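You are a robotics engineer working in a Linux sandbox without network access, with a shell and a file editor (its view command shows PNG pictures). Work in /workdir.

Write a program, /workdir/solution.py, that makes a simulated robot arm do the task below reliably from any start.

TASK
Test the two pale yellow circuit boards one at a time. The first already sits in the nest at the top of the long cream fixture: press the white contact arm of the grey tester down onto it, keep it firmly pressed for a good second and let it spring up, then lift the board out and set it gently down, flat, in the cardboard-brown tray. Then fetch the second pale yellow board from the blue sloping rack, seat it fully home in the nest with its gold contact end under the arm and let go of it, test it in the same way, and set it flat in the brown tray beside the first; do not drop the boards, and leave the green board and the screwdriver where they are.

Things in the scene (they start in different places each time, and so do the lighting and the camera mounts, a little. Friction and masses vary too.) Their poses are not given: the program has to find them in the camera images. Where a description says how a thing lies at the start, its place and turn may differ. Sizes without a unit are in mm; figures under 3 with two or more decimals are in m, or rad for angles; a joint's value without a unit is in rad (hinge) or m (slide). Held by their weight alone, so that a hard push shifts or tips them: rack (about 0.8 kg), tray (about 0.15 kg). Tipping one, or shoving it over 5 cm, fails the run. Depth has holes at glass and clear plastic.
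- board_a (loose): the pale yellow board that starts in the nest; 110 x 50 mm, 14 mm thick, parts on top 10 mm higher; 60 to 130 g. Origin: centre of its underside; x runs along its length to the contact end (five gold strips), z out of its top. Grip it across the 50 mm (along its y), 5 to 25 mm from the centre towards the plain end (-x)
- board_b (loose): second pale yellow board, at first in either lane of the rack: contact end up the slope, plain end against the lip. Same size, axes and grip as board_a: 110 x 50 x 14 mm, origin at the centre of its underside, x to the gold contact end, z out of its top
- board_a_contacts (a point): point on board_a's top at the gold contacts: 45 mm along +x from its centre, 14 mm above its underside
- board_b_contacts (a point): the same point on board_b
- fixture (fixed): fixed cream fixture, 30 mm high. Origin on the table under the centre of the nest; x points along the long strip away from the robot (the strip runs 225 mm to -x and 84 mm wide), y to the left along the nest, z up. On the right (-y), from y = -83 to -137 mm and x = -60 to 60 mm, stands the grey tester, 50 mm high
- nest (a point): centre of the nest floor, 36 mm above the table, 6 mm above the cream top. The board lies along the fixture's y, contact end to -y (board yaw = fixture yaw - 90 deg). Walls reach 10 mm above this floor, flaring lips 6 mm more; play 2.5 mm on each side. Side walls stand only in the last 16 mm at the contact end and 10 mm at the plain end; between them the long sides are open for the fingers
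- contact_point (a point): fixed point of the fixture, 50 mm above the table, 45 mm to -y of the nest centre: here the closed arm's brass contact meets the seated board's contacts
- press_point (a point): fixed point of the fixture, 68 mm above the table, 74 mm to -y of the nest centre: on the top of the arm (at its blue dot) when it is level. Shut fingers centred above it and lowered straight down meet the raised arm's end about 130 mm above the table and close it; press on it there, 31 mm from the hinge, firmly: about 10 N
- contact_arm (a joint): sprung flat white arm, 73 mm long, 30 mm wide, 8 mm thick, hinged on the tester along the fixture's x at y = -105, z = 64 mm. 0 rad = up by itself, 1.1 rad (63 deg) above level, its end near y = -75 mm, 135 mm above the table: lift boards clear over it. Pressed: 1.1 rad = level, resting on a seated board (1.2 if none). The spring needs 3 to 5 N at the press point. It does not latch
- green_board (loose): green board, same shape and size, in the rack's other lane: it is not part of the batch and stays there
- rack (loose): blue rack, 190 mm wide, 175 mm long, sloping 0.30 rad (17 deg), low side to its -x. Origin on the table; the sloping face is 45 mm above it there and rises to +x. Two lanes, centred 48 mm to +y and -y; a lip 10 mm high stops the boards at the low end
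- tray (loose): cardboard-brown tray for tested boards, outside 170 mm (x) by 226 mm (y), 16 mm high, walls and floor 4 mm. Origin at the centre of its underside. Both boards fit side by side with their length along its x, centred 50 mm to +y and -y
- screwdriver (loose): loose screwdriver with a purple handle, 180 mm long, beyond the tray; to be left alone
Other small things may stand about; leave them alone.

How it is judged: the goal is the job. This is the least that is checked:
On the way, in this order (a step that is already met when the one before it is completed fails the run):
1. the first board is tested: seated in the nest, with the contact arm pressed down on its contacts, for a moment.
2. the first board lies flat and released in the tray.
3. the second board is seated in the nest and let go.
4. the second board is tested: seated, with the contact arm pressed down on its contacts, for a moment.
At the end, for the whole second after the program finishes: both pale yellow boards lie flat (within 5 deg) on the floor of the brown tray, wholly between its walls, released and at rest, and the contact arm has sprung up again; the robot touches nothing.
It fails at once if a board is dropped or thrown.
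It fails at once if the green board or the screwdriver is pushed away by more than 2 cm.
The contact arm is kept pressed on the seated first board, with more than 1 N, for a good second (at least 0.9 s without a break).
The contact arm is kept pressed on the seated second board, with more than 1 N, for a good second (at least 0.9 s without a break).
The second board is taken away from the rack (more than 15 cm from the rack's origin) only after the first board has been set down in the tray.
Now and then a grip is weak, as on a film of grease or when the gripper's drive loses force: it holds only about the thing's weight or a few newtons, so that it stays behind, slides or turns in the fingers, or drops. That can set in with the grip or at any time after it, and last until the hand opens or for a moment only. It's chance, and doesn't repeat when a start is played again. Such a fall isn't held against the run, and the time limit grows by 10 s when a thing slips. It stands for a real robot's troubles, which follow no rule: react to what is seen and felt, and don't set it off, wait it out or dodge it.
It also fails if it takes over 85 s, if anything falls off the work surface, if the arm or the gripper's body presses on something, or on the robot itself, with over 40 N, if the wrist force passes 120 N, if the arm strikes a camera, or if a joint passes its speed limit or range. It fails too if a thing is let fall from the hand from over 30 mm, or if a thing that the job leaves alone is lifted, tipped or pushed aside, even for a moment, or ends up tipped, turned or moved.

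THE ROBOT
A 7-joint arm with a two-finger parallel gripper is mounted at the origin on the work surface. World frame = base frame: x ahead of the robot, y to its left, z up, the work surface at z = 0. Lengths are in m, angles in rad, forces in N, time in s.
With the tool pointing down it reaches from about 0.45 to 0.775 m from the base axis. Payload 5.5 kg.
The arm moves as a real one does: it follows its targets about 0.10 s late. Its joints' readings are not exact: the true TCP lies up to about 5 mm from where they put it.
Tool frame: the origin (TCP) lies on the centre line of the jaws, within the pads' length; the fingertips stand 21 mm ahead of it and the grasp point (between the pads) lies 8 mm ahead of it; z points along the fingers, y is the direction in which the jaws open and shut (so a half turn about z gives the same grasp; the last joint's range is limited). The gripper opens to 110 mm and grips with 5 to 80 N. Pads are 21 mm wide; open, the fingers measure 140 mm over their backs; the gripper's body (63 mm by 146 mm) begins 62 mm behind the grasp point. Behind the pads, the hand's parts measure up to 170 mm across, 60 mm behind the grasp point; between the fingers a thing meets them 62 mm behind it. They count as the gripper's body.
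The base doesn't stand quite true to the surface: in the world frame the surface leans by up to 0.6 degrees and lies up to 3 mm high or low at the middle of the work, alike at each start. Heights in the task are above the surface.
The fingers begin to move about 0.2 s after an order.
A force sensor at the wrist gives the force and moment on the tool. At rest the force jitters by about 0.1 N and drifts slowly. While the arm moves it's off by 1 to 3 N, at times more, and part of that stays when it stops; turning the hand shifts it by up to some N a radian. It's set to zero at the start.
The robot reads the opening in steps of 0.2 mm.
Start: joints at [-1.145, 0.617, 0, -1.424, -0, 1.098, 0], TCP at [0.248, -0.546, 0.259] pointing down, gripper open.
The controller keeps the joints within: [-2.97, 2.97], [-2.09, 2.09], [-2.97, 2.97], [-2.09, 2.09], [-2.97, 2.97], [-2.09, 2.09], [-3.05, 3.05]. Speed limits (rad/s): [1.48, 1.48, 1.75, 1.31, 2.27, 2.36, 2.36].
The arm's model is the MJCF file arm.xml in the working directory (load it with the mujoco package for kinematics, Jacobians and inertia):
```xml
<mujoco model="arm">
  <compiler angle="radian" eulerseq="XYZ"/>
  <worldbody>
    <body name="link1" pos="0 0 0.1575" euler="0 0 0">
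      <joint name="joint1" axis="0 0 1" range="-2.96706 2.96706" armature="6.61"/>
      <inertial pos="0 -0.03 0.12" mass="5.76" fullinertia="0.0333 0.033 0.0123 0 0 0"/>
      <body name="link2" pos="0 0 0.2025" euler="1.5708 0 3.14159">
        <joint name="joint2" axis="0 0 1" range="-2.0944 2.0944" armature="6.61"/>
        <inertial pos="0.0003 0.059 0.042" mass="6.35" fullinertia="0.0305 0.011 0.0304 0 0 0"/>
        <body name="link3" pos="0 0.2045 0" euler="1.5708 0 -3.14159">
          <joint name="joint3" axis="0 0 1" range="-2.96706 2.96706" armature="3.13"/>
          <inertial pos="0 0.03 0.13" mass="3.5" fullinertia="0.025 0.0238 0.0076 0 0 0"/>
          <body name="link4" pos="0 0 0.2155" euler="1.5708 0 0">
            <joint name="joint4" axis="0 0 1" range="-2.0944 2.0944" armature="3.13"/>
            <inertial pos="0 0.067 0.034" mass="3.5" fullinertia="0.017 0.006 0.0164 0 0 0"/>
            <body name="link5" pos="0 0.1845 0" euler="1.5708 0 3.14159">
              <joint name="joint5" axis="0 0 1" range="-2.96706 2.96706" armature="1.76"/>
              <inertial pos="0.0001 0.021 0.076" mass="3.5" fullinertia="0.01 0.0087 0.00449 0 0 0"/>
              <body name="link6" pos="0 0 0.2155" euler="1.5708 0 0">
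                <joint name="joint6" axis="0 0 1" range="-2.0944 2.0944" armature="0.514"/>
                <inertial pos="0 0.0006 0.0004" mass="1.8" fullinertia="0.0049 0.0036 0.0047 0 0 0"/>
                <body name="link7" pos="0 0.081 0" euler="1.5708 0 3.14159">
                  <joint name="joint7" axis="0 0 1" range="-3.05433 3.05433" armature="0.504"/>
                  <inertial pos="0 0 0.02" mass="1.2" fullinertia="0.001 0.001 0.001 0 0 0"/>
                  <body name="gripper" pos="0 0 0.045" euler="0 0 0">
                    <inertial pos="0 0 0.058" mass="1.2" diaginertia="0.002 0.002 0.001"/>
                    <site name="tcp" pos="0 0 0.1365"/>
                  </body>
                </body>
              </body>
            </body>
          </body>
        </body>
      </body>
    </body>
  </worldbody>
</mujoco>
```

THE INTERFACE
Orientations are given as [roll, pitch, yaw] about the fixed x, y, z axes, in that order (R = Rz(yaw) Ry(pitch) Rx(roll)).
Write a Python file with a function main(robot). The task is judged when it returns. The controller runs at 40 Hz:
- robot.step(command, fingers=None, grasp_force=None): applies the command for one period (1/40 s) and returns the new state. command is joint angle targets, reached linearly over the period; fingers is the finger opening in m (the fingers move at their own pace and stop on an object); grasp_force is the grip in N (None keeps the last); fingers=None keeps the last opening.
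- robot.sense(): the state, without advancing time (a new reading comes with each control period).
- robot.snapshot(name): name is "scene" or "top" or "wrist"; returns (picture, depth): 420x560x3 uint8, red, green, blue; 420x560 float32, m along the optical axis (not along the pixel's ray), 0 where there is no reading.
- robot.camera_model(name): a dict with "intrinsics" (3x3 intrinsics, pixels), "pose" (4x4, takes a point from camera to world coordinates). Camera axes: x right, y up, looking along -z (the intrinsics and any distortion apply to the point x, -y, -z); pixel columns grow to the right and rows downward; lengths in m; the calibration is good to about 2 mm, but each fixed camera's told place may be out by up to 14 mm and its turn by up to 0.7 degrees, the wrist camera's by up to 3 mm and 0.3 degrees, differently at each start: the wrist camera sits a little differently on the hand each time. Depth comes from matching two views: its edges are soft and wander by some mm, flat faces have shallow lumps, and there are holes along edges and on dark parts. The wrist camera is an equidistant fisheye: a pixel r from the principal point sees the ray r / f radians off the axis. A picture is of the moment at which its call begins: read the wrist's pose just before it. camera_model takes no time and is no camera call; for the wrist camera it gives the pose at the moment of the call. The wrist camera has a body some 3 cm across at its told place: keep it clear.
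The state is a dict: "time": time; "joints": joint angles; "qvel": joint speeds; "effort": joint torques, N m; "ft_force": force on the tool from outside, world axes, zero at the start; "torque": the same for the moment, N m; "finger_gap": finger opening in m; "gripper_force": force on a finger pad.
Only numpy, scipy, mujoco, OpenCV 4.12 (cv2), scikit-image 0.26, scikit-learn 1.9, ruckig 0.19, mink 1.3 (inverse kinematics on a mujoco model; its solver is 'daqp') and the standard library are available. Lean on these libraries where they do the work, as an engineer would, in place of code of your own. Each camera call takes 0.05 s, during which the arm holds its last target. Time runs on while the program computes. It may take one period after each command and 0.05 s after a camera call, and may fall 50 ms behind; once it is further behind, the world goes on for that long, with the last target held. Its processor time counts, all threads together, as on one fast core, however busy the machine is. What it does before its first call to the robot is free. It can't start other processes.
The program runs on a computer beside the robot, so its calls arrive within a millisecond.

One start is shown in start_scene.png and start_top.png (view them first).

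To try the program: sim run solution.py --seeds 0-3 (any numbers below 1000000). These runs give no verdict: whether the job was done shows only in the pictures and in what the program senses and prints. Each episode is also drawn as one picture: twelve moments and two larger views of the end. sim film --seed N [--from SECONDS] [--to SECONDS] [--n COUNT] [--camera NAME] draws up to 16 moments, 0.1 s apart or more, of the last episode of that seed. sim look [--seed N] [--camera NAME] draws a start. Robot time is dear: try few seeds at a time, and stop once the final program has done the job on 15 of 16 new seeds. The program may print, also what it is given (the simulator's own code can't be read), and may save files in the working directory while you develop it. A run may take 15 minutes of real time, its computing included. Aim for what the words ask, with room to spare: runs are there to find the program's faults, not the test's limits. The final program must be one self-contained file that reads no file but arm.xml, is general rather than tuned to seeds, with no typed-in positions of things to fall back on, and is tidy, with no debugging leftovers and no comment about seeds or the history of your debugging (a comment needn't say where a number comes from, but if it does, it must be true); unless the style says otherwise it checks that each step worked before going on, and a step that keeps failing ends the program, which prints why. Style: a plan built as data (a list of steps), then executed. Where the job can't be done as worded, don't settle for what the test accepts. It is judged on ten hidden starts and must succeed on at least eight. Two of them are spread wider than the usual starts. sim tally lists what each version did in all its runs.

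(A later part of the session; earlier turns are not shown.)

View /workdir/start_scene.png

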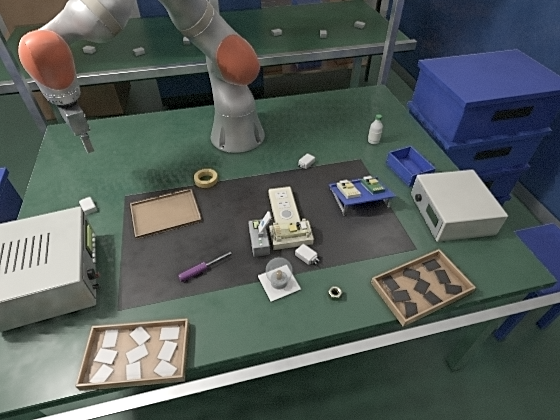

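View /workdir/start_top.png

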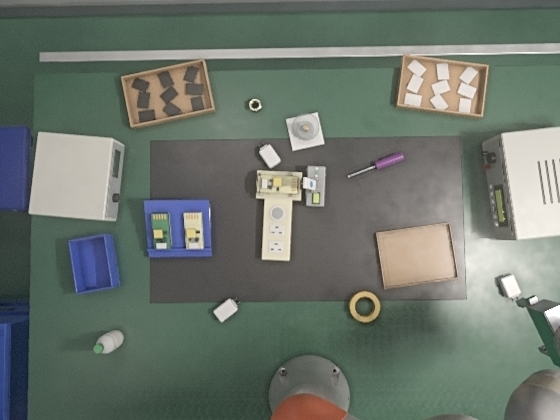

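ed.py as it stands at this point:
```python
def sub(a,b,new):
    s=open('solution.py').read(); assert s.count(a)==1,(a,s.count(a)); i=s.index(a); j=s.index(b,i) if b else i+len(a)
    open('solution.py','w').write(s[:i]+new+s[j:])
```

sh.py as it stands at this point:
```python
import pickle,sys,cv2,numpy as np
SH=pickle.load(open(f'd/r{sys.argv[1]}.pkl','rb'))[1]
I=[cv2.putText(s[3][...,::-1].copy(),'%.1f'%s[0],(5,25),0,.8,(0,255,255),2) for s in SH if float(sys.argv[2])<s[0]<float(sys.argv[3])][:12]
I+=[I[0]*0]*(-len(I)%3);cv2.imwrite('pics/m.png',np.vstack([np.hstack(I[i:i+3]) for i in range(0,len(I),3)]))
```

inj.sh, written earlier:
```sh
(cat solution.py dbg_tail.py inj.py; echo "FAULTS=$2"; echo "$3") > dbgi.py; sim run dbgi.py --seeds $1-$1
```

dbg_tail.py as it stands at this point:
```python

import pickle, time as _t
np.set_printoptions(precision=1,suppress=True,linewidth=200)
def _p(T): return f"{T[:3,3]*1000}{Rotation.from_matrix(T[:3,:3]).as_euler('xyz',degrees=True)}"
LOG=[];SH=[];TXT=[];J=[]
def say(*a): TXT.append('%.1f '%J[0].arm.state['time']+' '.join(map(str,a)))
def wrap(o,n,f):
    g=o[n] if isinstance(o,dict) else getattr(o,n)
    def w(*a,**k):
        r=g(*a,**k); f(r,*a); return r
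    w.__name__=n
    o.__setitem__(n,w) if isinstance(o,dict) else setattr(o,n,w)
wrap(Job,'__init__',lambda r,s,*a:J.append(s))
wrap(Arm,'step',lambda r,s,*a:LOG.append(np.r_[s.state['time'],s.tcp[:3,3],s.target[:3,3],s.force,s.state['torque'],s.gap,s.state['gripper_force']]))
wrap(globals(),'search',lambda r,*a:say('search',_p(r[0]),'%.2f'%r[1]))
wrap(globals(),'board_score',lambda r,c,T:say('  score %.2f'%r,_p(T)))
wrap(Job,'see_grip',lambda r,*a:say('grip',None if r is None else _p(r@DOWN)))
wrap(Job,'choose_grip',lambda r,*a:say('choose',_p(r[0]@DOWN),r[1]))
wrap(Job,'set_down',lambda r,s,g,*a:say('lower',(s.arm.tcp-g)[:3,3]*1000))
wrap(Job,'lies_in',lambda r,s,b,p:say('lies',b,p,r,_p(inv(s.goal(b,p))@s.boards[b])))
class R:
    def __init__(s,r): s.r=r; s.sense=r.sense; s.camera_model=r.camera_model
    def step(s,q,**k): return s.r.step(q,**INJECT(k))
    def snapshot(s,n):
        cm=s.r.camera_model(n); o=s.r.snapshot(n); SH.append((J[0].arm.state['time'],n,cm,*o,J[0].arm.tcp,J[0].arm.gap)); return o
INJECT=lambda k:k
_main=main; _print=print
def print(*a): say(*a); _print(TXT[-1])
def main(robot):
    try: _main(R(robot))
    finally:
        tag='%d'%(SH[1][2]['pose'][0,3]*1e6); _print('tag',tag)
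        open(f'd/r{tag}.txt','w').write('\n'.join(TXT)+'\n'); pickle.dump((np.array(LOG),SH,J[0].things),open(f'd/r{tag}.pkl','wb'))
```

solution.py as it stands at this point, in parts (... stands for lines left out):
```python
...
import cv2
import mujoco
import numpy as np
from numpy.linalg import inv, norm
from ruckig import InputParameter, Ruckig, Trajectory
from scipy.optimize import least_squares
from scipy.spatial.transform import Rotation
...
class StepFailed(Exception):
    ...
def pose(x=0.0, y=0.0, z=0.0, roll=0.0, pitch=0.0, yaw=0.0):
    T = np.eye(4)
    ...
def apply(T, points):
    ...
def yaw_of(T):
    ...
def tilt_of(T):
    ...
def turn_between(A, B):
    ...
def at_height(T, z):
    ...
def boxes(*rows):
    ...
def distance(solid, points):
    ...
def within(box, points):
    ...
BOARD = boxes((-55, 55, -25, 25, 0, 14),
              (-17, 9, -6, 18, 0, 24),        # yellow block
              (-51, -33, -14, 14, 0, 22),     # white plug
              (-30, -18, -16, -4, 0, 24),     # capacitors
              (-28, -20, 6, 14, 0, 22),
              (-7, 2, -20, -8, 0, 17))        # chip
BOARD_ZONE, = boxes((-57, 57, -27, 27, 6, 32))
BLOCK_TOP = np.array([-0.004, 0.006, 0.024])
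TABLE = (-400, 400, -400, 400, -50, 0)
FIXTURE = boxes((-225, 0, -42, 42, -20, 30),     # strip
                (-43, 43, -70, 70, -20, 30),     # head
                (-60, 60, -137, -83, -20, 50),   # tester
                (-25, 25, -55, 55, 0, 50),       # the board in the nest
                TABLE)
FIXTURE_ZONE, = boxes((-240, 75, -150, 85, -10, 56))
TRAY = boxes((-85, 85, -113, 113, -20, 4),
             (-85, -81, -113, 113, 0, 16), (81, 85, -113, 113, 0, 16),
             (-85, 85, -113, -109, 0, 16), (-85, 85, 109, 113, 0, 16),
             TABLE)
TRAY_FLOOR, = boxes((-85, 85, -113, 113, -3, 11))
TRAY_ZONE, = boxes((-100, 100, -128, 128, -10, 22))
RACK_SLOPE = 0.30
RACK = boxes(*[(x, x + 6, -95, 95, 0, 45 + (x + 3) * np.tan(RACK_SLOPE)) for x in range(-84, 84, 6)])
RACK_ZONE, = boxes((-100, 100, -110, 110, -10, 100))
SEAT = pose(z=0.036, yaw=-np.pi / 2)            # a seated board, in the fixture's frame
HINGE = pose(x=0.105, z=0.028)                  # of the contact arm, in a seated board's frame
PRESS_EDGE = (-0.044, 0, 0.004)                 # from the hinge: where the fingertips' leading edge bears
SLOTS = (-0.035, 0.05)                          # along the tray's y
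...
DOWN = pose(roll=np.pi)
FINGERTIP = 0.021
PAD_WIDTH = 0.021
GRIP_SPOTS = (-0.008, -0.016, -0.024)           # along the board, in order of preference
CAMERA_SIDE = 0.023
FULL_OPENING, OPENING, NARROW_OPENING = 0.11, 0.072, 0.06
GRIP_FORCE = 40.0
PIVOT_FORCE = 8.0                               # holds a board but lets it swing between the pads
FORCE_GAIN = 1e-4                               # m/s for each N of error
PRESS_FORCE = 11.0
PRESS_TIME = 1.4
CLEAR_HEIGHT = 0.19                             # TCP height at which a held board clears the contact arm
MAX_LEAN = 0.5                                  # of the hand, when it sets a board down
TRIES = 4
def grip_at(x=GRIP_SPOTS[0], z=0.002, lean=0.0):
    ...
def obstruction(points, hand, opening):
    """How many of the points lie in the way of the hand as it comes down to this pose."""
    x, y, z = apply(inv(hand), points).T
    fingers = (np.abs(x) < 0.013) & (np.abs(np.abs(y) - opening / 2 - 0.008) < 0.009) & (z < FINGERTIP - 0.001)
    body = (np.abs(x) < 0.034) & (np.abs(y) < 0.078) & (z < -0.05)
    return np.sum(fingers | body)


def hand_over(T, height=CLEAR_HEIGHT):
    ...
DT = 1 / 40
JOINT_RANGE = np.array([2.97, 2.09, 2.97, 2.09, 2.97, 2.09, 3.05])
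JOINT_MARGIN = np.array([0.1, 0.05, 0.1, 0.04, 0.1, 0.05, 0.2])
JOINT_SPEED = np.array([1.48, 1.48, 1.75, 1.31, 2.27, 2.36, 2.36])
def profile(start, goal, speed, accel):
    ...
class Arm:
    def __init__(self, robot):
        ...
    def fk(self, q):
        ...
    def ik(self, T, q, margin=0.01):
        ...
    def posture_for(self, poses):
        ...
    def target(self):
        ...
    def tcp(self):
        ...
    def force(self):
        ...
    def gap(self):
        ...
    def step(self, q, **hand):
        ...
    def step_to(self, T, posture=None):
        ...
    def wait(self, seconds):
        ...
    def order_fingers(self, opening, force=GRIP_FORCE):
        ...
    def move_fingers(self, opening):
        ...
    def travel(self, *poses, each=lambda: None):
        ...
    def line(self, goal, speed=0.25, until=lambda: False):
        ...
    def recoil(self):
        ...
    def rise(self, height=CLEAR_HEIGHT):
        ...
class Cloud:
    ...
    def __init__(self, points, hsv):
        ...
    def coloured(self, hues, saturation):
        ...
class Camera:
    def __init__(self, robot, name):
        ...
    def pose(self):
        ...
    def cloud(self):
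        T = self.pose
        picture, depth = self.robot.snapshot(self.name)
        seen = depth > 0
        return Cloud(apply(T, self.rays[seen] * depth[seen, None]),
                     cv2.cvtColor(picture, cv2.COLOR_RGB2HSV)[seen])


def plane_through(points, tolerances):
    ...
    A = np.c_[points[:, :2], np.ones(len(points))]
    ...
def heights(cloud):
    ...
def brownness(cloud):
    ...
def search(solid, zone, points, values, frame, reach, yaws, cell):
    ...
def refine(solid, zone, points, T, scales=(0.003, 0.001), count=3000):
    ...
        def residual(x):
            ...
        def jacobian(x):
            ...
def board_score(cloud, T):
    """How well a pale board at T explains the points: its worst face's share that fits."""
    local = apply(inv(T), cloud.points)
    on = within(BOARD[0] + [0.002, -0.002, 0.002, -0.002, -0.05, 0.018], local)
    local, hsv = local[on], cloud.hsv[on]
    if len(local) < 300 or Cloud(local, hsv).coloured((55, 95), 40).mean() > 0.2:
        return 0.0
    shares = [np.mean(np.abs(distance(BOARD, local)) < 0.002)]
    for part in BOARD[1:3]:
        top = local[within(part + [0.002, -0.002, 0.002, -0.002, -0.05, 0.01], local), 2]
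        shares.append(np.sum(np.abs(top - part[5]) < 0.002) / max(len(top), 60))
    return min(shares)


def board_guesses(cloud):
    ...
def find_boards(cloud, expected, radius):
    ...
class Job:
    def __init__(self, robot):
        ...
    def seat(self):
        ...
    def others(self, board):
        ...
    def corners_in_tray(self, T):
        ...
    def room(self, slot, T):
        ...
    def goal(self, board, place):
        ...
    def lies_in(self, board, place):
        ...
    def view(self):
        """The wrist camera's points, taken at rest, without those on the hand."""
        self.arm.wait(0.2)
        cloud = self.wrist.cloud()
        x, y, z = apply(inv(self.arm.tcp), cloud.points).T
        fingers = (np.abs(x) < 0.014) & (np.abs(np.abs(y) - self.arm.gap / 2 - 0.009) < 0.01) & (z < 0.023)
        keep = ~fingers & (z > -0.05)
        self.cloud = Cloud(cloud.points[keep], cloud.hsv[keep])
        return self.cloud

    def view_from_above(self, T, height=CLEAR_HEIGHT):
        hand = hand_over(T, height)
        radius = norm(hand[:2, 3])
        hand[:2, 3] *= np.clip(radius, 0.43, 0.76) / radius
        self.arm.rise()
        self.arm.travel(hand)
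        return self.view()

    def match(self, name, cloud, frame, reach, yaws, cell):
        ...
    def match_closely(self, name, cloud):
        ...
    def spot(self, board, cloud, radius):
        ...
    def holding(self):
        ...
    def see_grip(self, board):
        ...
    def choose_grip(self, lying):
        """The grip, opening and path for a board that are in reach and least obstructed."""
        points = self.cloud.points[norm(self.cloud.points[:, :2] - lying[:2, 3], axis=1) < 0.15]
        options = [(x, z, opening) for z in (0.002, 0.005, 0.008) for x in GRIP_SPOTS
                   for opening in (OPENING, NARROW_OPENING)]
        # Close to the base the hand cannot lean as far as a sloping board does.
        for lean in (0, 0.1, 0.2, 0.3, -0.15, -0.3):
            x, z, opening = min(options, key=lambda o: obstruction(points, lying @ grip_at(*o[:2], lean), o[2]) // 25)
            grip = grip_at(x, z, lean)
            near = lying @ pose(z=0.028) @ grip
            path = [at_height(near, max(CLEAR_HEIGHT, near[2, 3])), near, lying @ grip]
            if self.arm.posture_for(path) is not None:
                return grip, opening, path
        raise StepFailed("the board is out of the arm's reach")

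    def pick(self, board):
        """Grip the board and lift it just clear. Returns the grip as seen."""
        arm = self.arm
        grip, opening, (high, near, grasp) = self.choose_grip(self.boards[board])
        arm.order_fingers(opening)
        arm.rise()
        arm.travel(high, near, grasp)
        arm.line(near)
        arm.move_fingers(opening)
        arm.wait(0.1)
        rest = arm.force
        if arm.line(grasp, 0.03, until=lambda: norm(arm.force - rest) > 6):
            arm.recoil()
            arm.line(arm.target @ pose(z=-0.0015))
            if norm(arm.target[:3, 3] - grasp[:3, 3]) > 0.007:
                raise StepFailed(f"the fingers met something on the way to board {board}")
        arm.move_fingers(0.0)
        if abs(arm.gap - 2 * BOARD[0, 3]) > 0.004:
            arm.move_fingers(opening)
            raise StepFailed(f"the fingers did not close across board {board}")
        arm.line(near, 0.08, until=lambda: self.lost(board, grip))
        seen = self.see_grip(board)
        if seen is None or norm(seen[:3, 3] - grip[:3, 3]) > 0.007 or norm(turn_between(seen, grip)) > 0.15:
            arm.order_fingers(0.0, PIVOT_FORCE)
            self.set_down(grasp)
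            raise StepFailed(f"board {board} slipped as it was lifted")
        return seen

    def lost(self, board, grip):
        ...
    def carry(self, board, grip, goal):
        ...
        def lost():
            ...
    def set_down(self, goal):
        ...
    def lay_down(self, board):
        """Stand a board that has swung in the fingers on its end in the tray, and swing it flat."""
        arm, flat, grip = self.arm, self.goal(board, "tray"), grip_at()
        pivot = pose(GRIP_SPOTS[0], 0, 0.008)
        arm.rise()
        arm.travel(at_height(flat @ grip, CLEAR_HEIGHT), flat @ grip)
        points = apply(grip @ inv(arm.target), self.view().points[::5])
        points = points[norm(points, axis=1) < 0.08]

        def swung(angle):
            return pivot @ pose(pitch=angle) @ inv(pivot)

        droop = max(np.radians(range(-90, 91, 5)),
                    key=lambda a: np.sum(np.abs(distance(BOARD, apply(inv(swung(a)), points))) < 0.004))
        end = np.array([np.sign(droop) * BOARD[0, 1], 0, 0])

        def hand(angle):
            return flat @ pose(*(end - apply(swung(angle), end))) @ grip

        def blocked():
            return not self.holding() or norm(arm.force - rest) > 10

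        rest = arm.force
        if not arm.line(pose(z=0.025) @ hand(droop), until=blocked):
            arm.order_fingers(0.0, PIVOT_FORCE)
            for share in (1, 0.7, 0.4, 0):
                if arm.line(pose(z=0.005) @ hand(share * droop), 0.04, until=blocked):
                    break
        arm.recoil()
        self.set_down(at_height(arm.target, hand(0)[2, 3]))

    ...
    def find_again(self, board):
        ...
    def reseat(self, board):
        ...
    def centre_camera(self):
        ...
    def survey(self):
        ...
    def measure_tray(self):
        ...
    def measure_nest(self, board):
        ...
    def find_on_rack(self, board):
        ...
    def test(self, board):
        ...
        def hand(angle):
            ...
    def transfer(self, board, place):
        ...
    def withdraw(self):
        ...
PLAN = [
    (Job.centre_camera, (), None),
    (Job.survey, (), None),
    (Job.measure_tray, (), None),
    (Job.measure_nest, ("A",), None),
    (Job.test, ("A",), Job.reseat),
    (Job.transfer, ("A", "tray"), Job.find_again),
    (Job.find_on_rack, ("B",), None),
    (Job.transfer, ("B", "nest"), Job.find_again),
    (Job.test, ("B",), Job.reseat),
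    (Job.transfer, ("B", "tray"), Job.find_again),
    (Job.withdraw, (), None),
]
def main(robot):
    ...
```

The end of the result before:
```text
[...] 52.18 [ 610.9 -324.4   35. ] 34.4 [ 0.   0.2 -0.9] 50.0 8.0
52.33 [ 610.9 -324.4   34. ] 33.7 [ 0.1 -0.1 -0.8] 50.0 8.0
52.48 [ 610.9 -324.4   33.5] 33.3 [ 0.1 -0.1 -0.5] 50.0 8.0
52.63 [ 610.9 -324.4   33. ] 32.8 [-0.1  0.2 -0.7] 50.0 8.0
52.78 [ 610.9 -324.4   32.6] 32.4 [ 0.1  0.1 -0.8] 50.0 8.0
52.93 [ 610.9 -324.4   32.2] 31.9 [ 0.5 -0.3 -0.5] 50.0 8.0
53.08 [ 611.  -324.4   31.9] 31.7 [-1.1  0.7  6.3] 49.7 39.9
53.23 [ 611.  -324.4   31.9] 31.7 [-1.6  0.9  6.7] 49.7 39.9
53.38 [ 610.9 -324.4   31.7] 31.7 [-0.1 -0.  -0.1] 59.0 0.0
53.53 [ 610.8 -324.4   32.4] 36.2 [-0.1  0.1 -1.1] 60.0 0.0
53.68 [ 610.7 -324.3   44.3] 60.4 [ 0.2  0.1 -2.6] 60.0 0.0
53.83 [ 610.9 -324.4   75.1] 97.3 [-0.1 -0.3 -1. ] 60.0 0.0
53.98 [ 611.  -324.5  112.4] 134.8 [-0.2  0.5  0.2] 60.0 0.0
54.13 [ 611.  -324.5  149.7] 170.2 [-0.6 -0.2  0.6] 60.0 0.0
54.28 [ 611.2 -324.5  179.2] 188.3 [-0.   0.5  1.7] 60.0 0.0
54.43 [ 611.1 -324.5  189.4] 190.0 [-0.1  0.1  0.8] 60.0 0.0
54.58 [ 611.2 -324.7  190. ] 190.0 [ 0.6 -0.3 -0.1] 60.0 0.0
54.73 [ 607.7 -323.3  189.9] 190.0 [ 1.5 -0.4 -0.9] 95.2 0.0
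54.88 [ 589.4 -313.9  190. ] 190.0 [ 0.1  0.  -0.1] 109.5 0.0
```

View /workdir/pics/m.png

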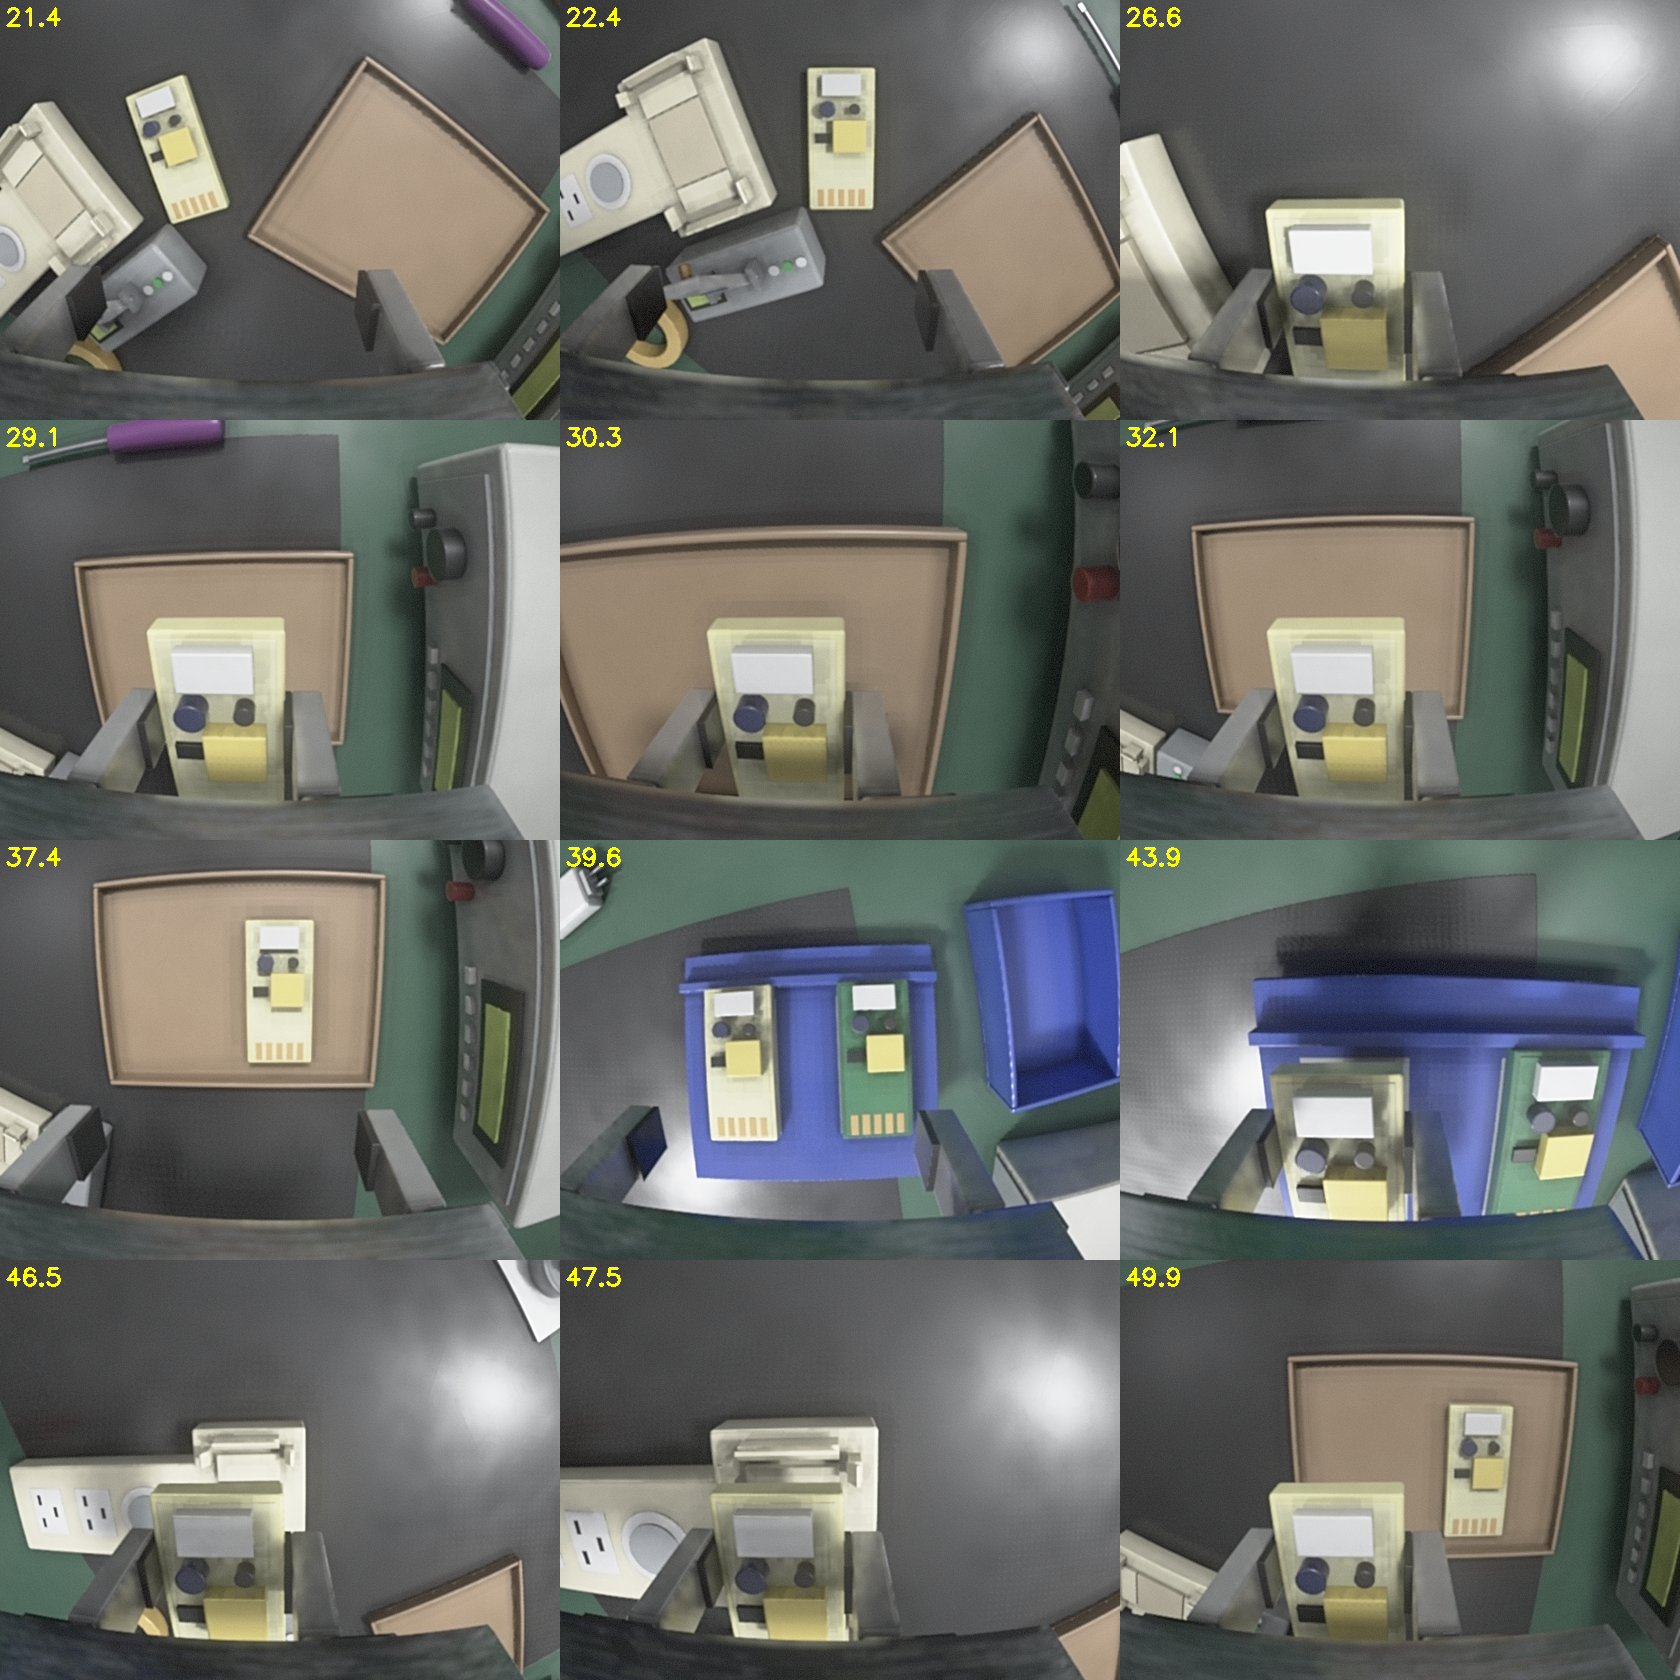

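```bash
cd /workdir; python - <<'E'
from ed import sub
sub('0.002, -0.002, -0.05, 0.018]',None,'0.002, -0.002, 0.002, 0.018]')
sub('0.002, -0.002, -0.05, 0.01]',None,'0.002, -0.002, 0.002, 0.01]')
sub('        seen = depth > 0\n',None,'''        # Leave out holes, and the points that smear across a jump in depth.
        jump = cv2.morphologyEx(cv2.medianBlur(depth, 3), cv2.MORPH_GRADIENT, np.ones((3, 3)))
        seen = (depth > 0) & (jump < 0.03 * depth)
''')
sub('< 0.009) & (z < FINGERTIP - 0.001)',None,'< 0.009) & (z < FINGERTIP - 0.002)')
sub('''        arm, flat, grip = self.arm''','        arm.rise()','''        arm, flat, grip = self.arm, self.goal(board, "tray"), grip_at(self.grip_spot)
        pivot = pose(self.grip_spot, 0, 0.008)
''')
sub('''        arm.order_fingers(opening)
''',None,'''        self.grip_spot = apply(grip, (0, 0, FINGERTIP))[0]
        arm.order_fingers(opening)
''')
sub("last view\n",None,"last view\n        self.grip_spot = GRIP_SPOTS[0]\n")
E
cat > off.py <<'E'
import pickle,glob,re,sys
from solution import *
np.set_printoptions(precision=1,suppress=True,linewidth=200)
class F:
    def __init__(s,sh): s.sh=sh
    def camera_model(s,n): return s.sh[2]
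    def snapshot(s,n): return s.sh[3],s.sh[4]
for tag in sys.argv[1:]:
    L,SH,th=pickle.load(open(f'd/r{tag}.pkl','rb'))
    for sh in SH[4:]:
        c=Camera(F(sh),'wrist').cloud(); x,y,z=apply(inv(sh[5]),c.points).T
        k=~((abs(x)<.014)&(abs(abs(y)-sh[6]/2-.009)<.012)&(z<.023))&(z>-.05); c=Cloud(c.points[k],c.hsv[k])
        Ts=list(find_boards(c,pose(*sh[5][:2,3],.3),.5))
        print('%.1f %.0f'%(sh[0],sh[6]*1e3),[(round(board_score(c,T),2),(T[:3,3]*1e3).round(1).tolist(),[int(obstruction(c.points,T@grip_at(x),o)) for x in GRIP_SPOTS for o in (.072,.06)] if sh[6]>.056 else '') for T in Ts])
E
python off.py 463593 445361 | sed 's/np.float64//g'
```

```text
4.0 110 [((1.0), [469.2, -99.1, 37.9], [5, 5, 5, 5, 5, 5])]
13.4 72 [((0.99), [468.0, -97.9, 37.8], [0, 0, 0, 0, 0, 0])]
17.4 50 [((1.0), [466.3, -97.8, 65.9], '')]
21.4 110 [((0.98), [550.2, -177.3, 3.6], [0, 0, 0, 0, 0, 0])]
22.4 110 [((0.99), [551.0, -177.7, 3.1], [0, 0, 0, 0, 0, 0])]
26.6 50 [((1.0), [550.7, -177.4, 31.2], '')]
29.1 50 [((1.0), [623.4, -409.1, 162.3], '')]
30.3 50 [((1.0), [602.1, -409.0, 43.6], '')]
32.1 50 [((1.0), [595.1, -408.6, 162.3], '')]
37.4 110 [((0.99), [593.5, -408.3, 8.8], [0, 0, 0, 0, 0, 0])]
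39.6 110 [((0.98), [394.2, 376.6, 45.3], [0, 0, 0, 0, 0, 0])]
43.9 50 [((1.0), [387.6, 377.4, 72.1], '')]
46.5 50 [((1.0), [475.9, -79.5, 166.6], '')]
47.5 50 [((1.0), [468.4, -97.9, 73.1], '')]
49.9 50 [((1.0), [585.2, -324.1, 166.2], ''), ((0.99), [594.4, -409.7, 9.1], '')]
55.4 110 [((0.99), [584.3, -323.3, 8.3], [0, 0, 0, 0, 0, 0]), ((0.98), [594.3, -408.7, 8.7], [0, 0, 0, 0, 0, 0])]
59.6 50 [((1.0), [585.0, -322.9, 36.3], ''), ((1.0), [595.1, -409.3, 8.9], '')]
62.0 50 [((1.0), [476.4, -79.5, 167.1], '')]
63.0 50 [((1.0), [468.8, -98.0, 73.2], '')]
67.1 60 [((1.0), [468.3, -98.1, 38.2], [0, 0, 0, 0, 0, 0])]
76.6 72 [((0.99), [467.8, -96.4, 37.9], [0, 0, 0, 0, 0, 0]), ((0.98), [597.2, -406.9, 6.7], [0, 0, 0, 0, 0, 0])]
80.5 50 [((1.0), [465.5, -96.6, 66.0], '')]
83.0 50 [((1.0), [623.0, -324.5, 166.9], ''), ((0.97), [594.4, -409.8, 9.2], '')]
84.2 50 [((1.0), [602.8, -323.9, 43.4], ''), ((1.0), [595.1, -409.4, 8.8], '')]
88.2 60 [((1.0), [602.7, -323.6, 8.7], [1, 1, 1, 1, 1, 1]), ((1.0), [594.8, -409.4, 9.0], [1, 1, 1, 1, 1, 1])]
3.8 110 [((0.99), [565.9, 14.7, 39.6], [431, 431, 431, 431, 431, 431])]
13.4 72 [((0.98), [565.2, 15.3, 39.1], [0, 0, 0, 0, 0, 0])]
17.4 50 [((1.0), [565.8, 15.3, 67.8], '')]
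18.9 110 [((0.99), [564.8, 27.2, 47.7], [449, 449, 427, 427, 274, 274])]
22.8 50 [((1.0), [565.7, 23.6, 75.9], '')]
25.0 0 [((0.99), [476.5, -293.5, 7.9], '')]
26.0 110 [((0.97), [477.2, -292.7, 7.1], [0, 0, 0, 0, 0, 0])]
30.2 50 [((1.0), [476.9, -292.5, 35.9], '')]
32.0 50 [((1.0), [479.7, -302.6, 167.9], '')]
33.2 50 [((1.0), [459.8, -305.3, 41.7], '')]
36.8 60 [((0.99), [458.9, -304.1, 7.9], [104, 104, 104, 104, 104, 104])]
39.6 110 [((0.98), [438.0, 461.5, 44.9], [0, 0, 0, 0, 0, 0])]
44.1 50 [((1.0), [432.8, 458.1, 72.6], '')]
46.4 50 [((1.0), [566.4, 35.1, 167.4], '')]
47.5 50 [((1.0), [568.3, 15.6, 74.7], '')]
51.4 60 [((0.99), [565.6, 14.3, 39.9], [100, 100, 100, 100, 100, 100])]
61.1 72 [((0.99), [564.9, 15.2, 39.1], [0, 0, 0, 0, 0, 0])]
65.0 50 [((1.0), [565.4, 15.3, 67.8], '')]
67.2 50 [((1.0), [469.3, -218.0, 167.8], ''), ((0.99), [459.7, -305.5, 7.5], '')]
68.3 50 [((1.0), [449.5, -220.2, 41.5], ''), ((1.0), [460.7, -305.0, 7.5], '')]
72.1 60 [((1.0), [448.6, -219.8, 7.2], [89, 89, 89, 89, 89, 89]), ((1.0), [460.0, -304.9, 7.4], [89, 89, 89, 89, 89, 89])]
```

```bash
cd /workdir; python - <<'E'
from ed import sub
sub('        points = self.cloud.points[norm(','\n','''        points = self.cloud.points
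        points = points[(norm(points[:, :2] - lying[:2, 3], axis=1) < 0.15) & (points[:, 2] < 0.145)]''')
sub('(np.abs(x) < 0.014) & (np.abs(np.abs(y) - self.arm.gap / 2 - 0.009) < 0.01) & (z < 0.023)',None,'(np.abs(x) < 0.016) & (np.abs(np.abs(y) - self.arm.gap / 2 - 0.01) < 0.012) & (z < 0.025)')
E
bash inj.sh 16 "{2:(1.4,.05012,.6)}" "GRIP_SPOTS=(-0.028,)"; grep -hE "choose|grip" $(ls -t d/r*.txt|head -1); bash inj.sh 17 "{2:(2.5,.058,.3),4:(1.75,.058,.3)}"; grep -hE "choose|grip|lies" $(ls -t d/r*.txt|head -1)
```

```text
seed 16: ran (45.79 s, 0.94 s of it while the program computed)
  peaks (forces smoothed over 0.04 s; joint_speed as a share of its limit): {'wrist_N': 14.3, 'joint_speed': 0.7}
  printed:
    32.8 INJECT (1.4, 0.05012, 0.6)
    34.2 transfer(B, nest), try 1: board B slipped on the way
    43.0 transfer(B, nest), try 2: the board is out of the arm's reach
    43.7 transfer(B, nest), try 3: the board is out of the arm's reach
    44.3 transfer(B, nest), try 4: the board is out of the arm's reach
    44.3 Stopped: transfer(B, nest) keeps failing.
    tag 438623
seed 16 drawn, picture: /workdir/pics/film_32_16.png
1 run
13.9 choose [-28.   0.  23.][-0.  0.  0.] 0.072
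17.9 grip [-28.4   0.8  23.1][-0.3 -0.4  1.2]
20.3 grip [-28.5   0.5  23.1][-0.2 -0.4  1.3]
21.4 grip [-28.5  -0.1  23.1][-0.  -0.5  0.8]
28.2 choose [-23.8   0.   24.7][-0.  11.5  0. ] 0.072
32.3 grip [-25.3   0.1  25.4][ 0.  11.1 -0.8]
34.2 grip None
seed 17: ran (54.63 s, 1.26 s of it while the program computed)
  peaks (forces smoothed over 0.04 s; joint_speed as a share of its limit): {'wrist_N': 12.35, 'joint_speed': 0.7}
  printed:
    33.4 INJECT (2.5, 0.058, 0.3)
    33.9 transfer(B, nest), try 1: board B slipped on the way
    38.4 transfer(B, nest), try 2: board B is not to be seen lying face up
    45.8 transfer(B, nest), try 3: board B is not to be seen lying face up
    53.1 transfer(B, nest), try 4: board B is not to be seen lying face up
    53.1 Stopped: transfer(B, nest) keeps failing.
    tag 467084
seed 17 drawn, picture: /workdir/pics/film_33_17.png
1 run
3.9 lies A nest True [ 0.3  0.2 -0.1][ 0.1 -0.4 -1.5]
13.5 lies A nest True [-0.3 -0.6 -0.5][-0.2 -0.4 -2.1]
13.5 lies A tray False [-217.2 -427.9   34.3][-0.1 -0.3 94.9]
13.5 choose [-8.  0. 23.][-0.  0.  0.] 0.072
17.4 grip [-8.4  0.5 22.4][-0.1 -0.2 -1.9]
19.8 grip [-8.4  0.1 22.4][-0.1 -0.2 -2. ]
20.9 grip [-8.5  0.2 22.3][-0.1 -0.2 -2.2]
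24.6 lies A tray True [ 0.4 -0.3  0.9][ 0.  -0.4 -0. ]
27.4 lies B nest False [-355.2 -237.3    8.1][ -0.5 -17.4 106.9]
27.4 choose [-8.  0. 23.][-0.  0.  0.] 0.072
31.8 grip [-11.2   0.5  23.9][-0.1 -0.1  1.1]
33.9 grip None
```

```bash
cd /workdir; sed -n '/^34.2/,/^43.1/p' d/r438623.txt; sed -n '/^33.9/,/^38.5/p' d/r467084.txt; python sh.py 438623 34 43.1; cp pics/m.png pics/m2.png; python sh.py 467084 17 39
```

View /workdir/pics/m2.png

View /workdir/pics/m.png

```text
34.2 grip None
34.2 transfer(B, nest), try 1: board B slipped on the way
35.4   score 0.00 [463.9 221.3 170. ][  3.1 -11.1 -18.7]
35.4   score 0.00 [423.7 391.7  49.8][-8.6 -5.  85.6]
39.1   score 0.00 [463.9 221.3 170. ][  3.1 -11.1 -18.7]
39.1   score 0.97 [283.9 237.   13.3][ -0.8 -11.7  17.9]
43.0   score 0.98 [284.  238.4  12. ][ -0.4 -11.8  17.4]
43.0 lies B nest False [-211.7 -201.   -25.7][ -0.  -11.5  88.1]
43.0 transfer(B, nest), try 2: the board is out of the arm's reach
43.7   score 0.98 [284.2 238.4  12. ][ -0.3 -11.7  17. ]
43.7 lies B nest False [-211.7 -200.9  -25.6][  0.1 -11.4  87.7]
43.7 transfer(B, nest), try 3: the board is out of the arm's reach
44.3   score 0.98 [284.2 238.1  12. ][ -0.2 -11.7  16.7]
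44.3 lies B nest False [-211.4 -201.   -25.7][  0.2 -11.4  87.4]
44.3 transfer(B, nest), try 4: the board is out of the arm's reach
44.3 Stopped: transfer(B, nest) keeps failing.
33.9 grip None
33.9 transfer(B, nest), try 1: board B slipped on the way
34.8   score 0.00 [658.2  33.1 167.2][  5.5  -4.7 -76.1]
38.4   score 0.00 [658.2  33.1 167.2][  5.5  -4.7 -76.1]
38.4   score 0.00 [501.9 246.6  51.1][ -3.7 -10.2  33.5]
38.4   score 0.00 [453.8 239.6  65.5][ 61.6  -5.9 112.9]
38.4 transfer(B, nest), try 2: board B is not to be seen lying face up
42.2   score 0.00 [658.2  33.1 167.2][  5.5  -4.7 -76.1]
45.8   score 0.00 [658.2  33.1 167.2][  5.5  -4.7 -76.1]
45.8   score 0.00 [496.7 239.5  50.3][-0.5 -9.8 13.1]
45.8   score 0.00 [478.  237.9  49.7][-20.6 -13.8 118. ]
45.8 transfer(B, nest), try 3: board B is not to be seen lying face up
49.5   score 0.00 [658.2  33.1 167.2][  5.5  -4.7 -76.1]
53.1   score 0.00 [658.2  33.1 167.2][  5.5  -4.7 -76.1]
53.1   score 0.00 [499.1 242.3  50.4][ -1.3 -10.5  23.1]
53.1   score 0.00 [482.9 249.1  49.7][10.6 -4.8 75.5]
53.1 transfer(B, nest), try 4: board B is not to be seen lying face up
53.1 Stopped: transfer(B, nest) keeps failing.
```

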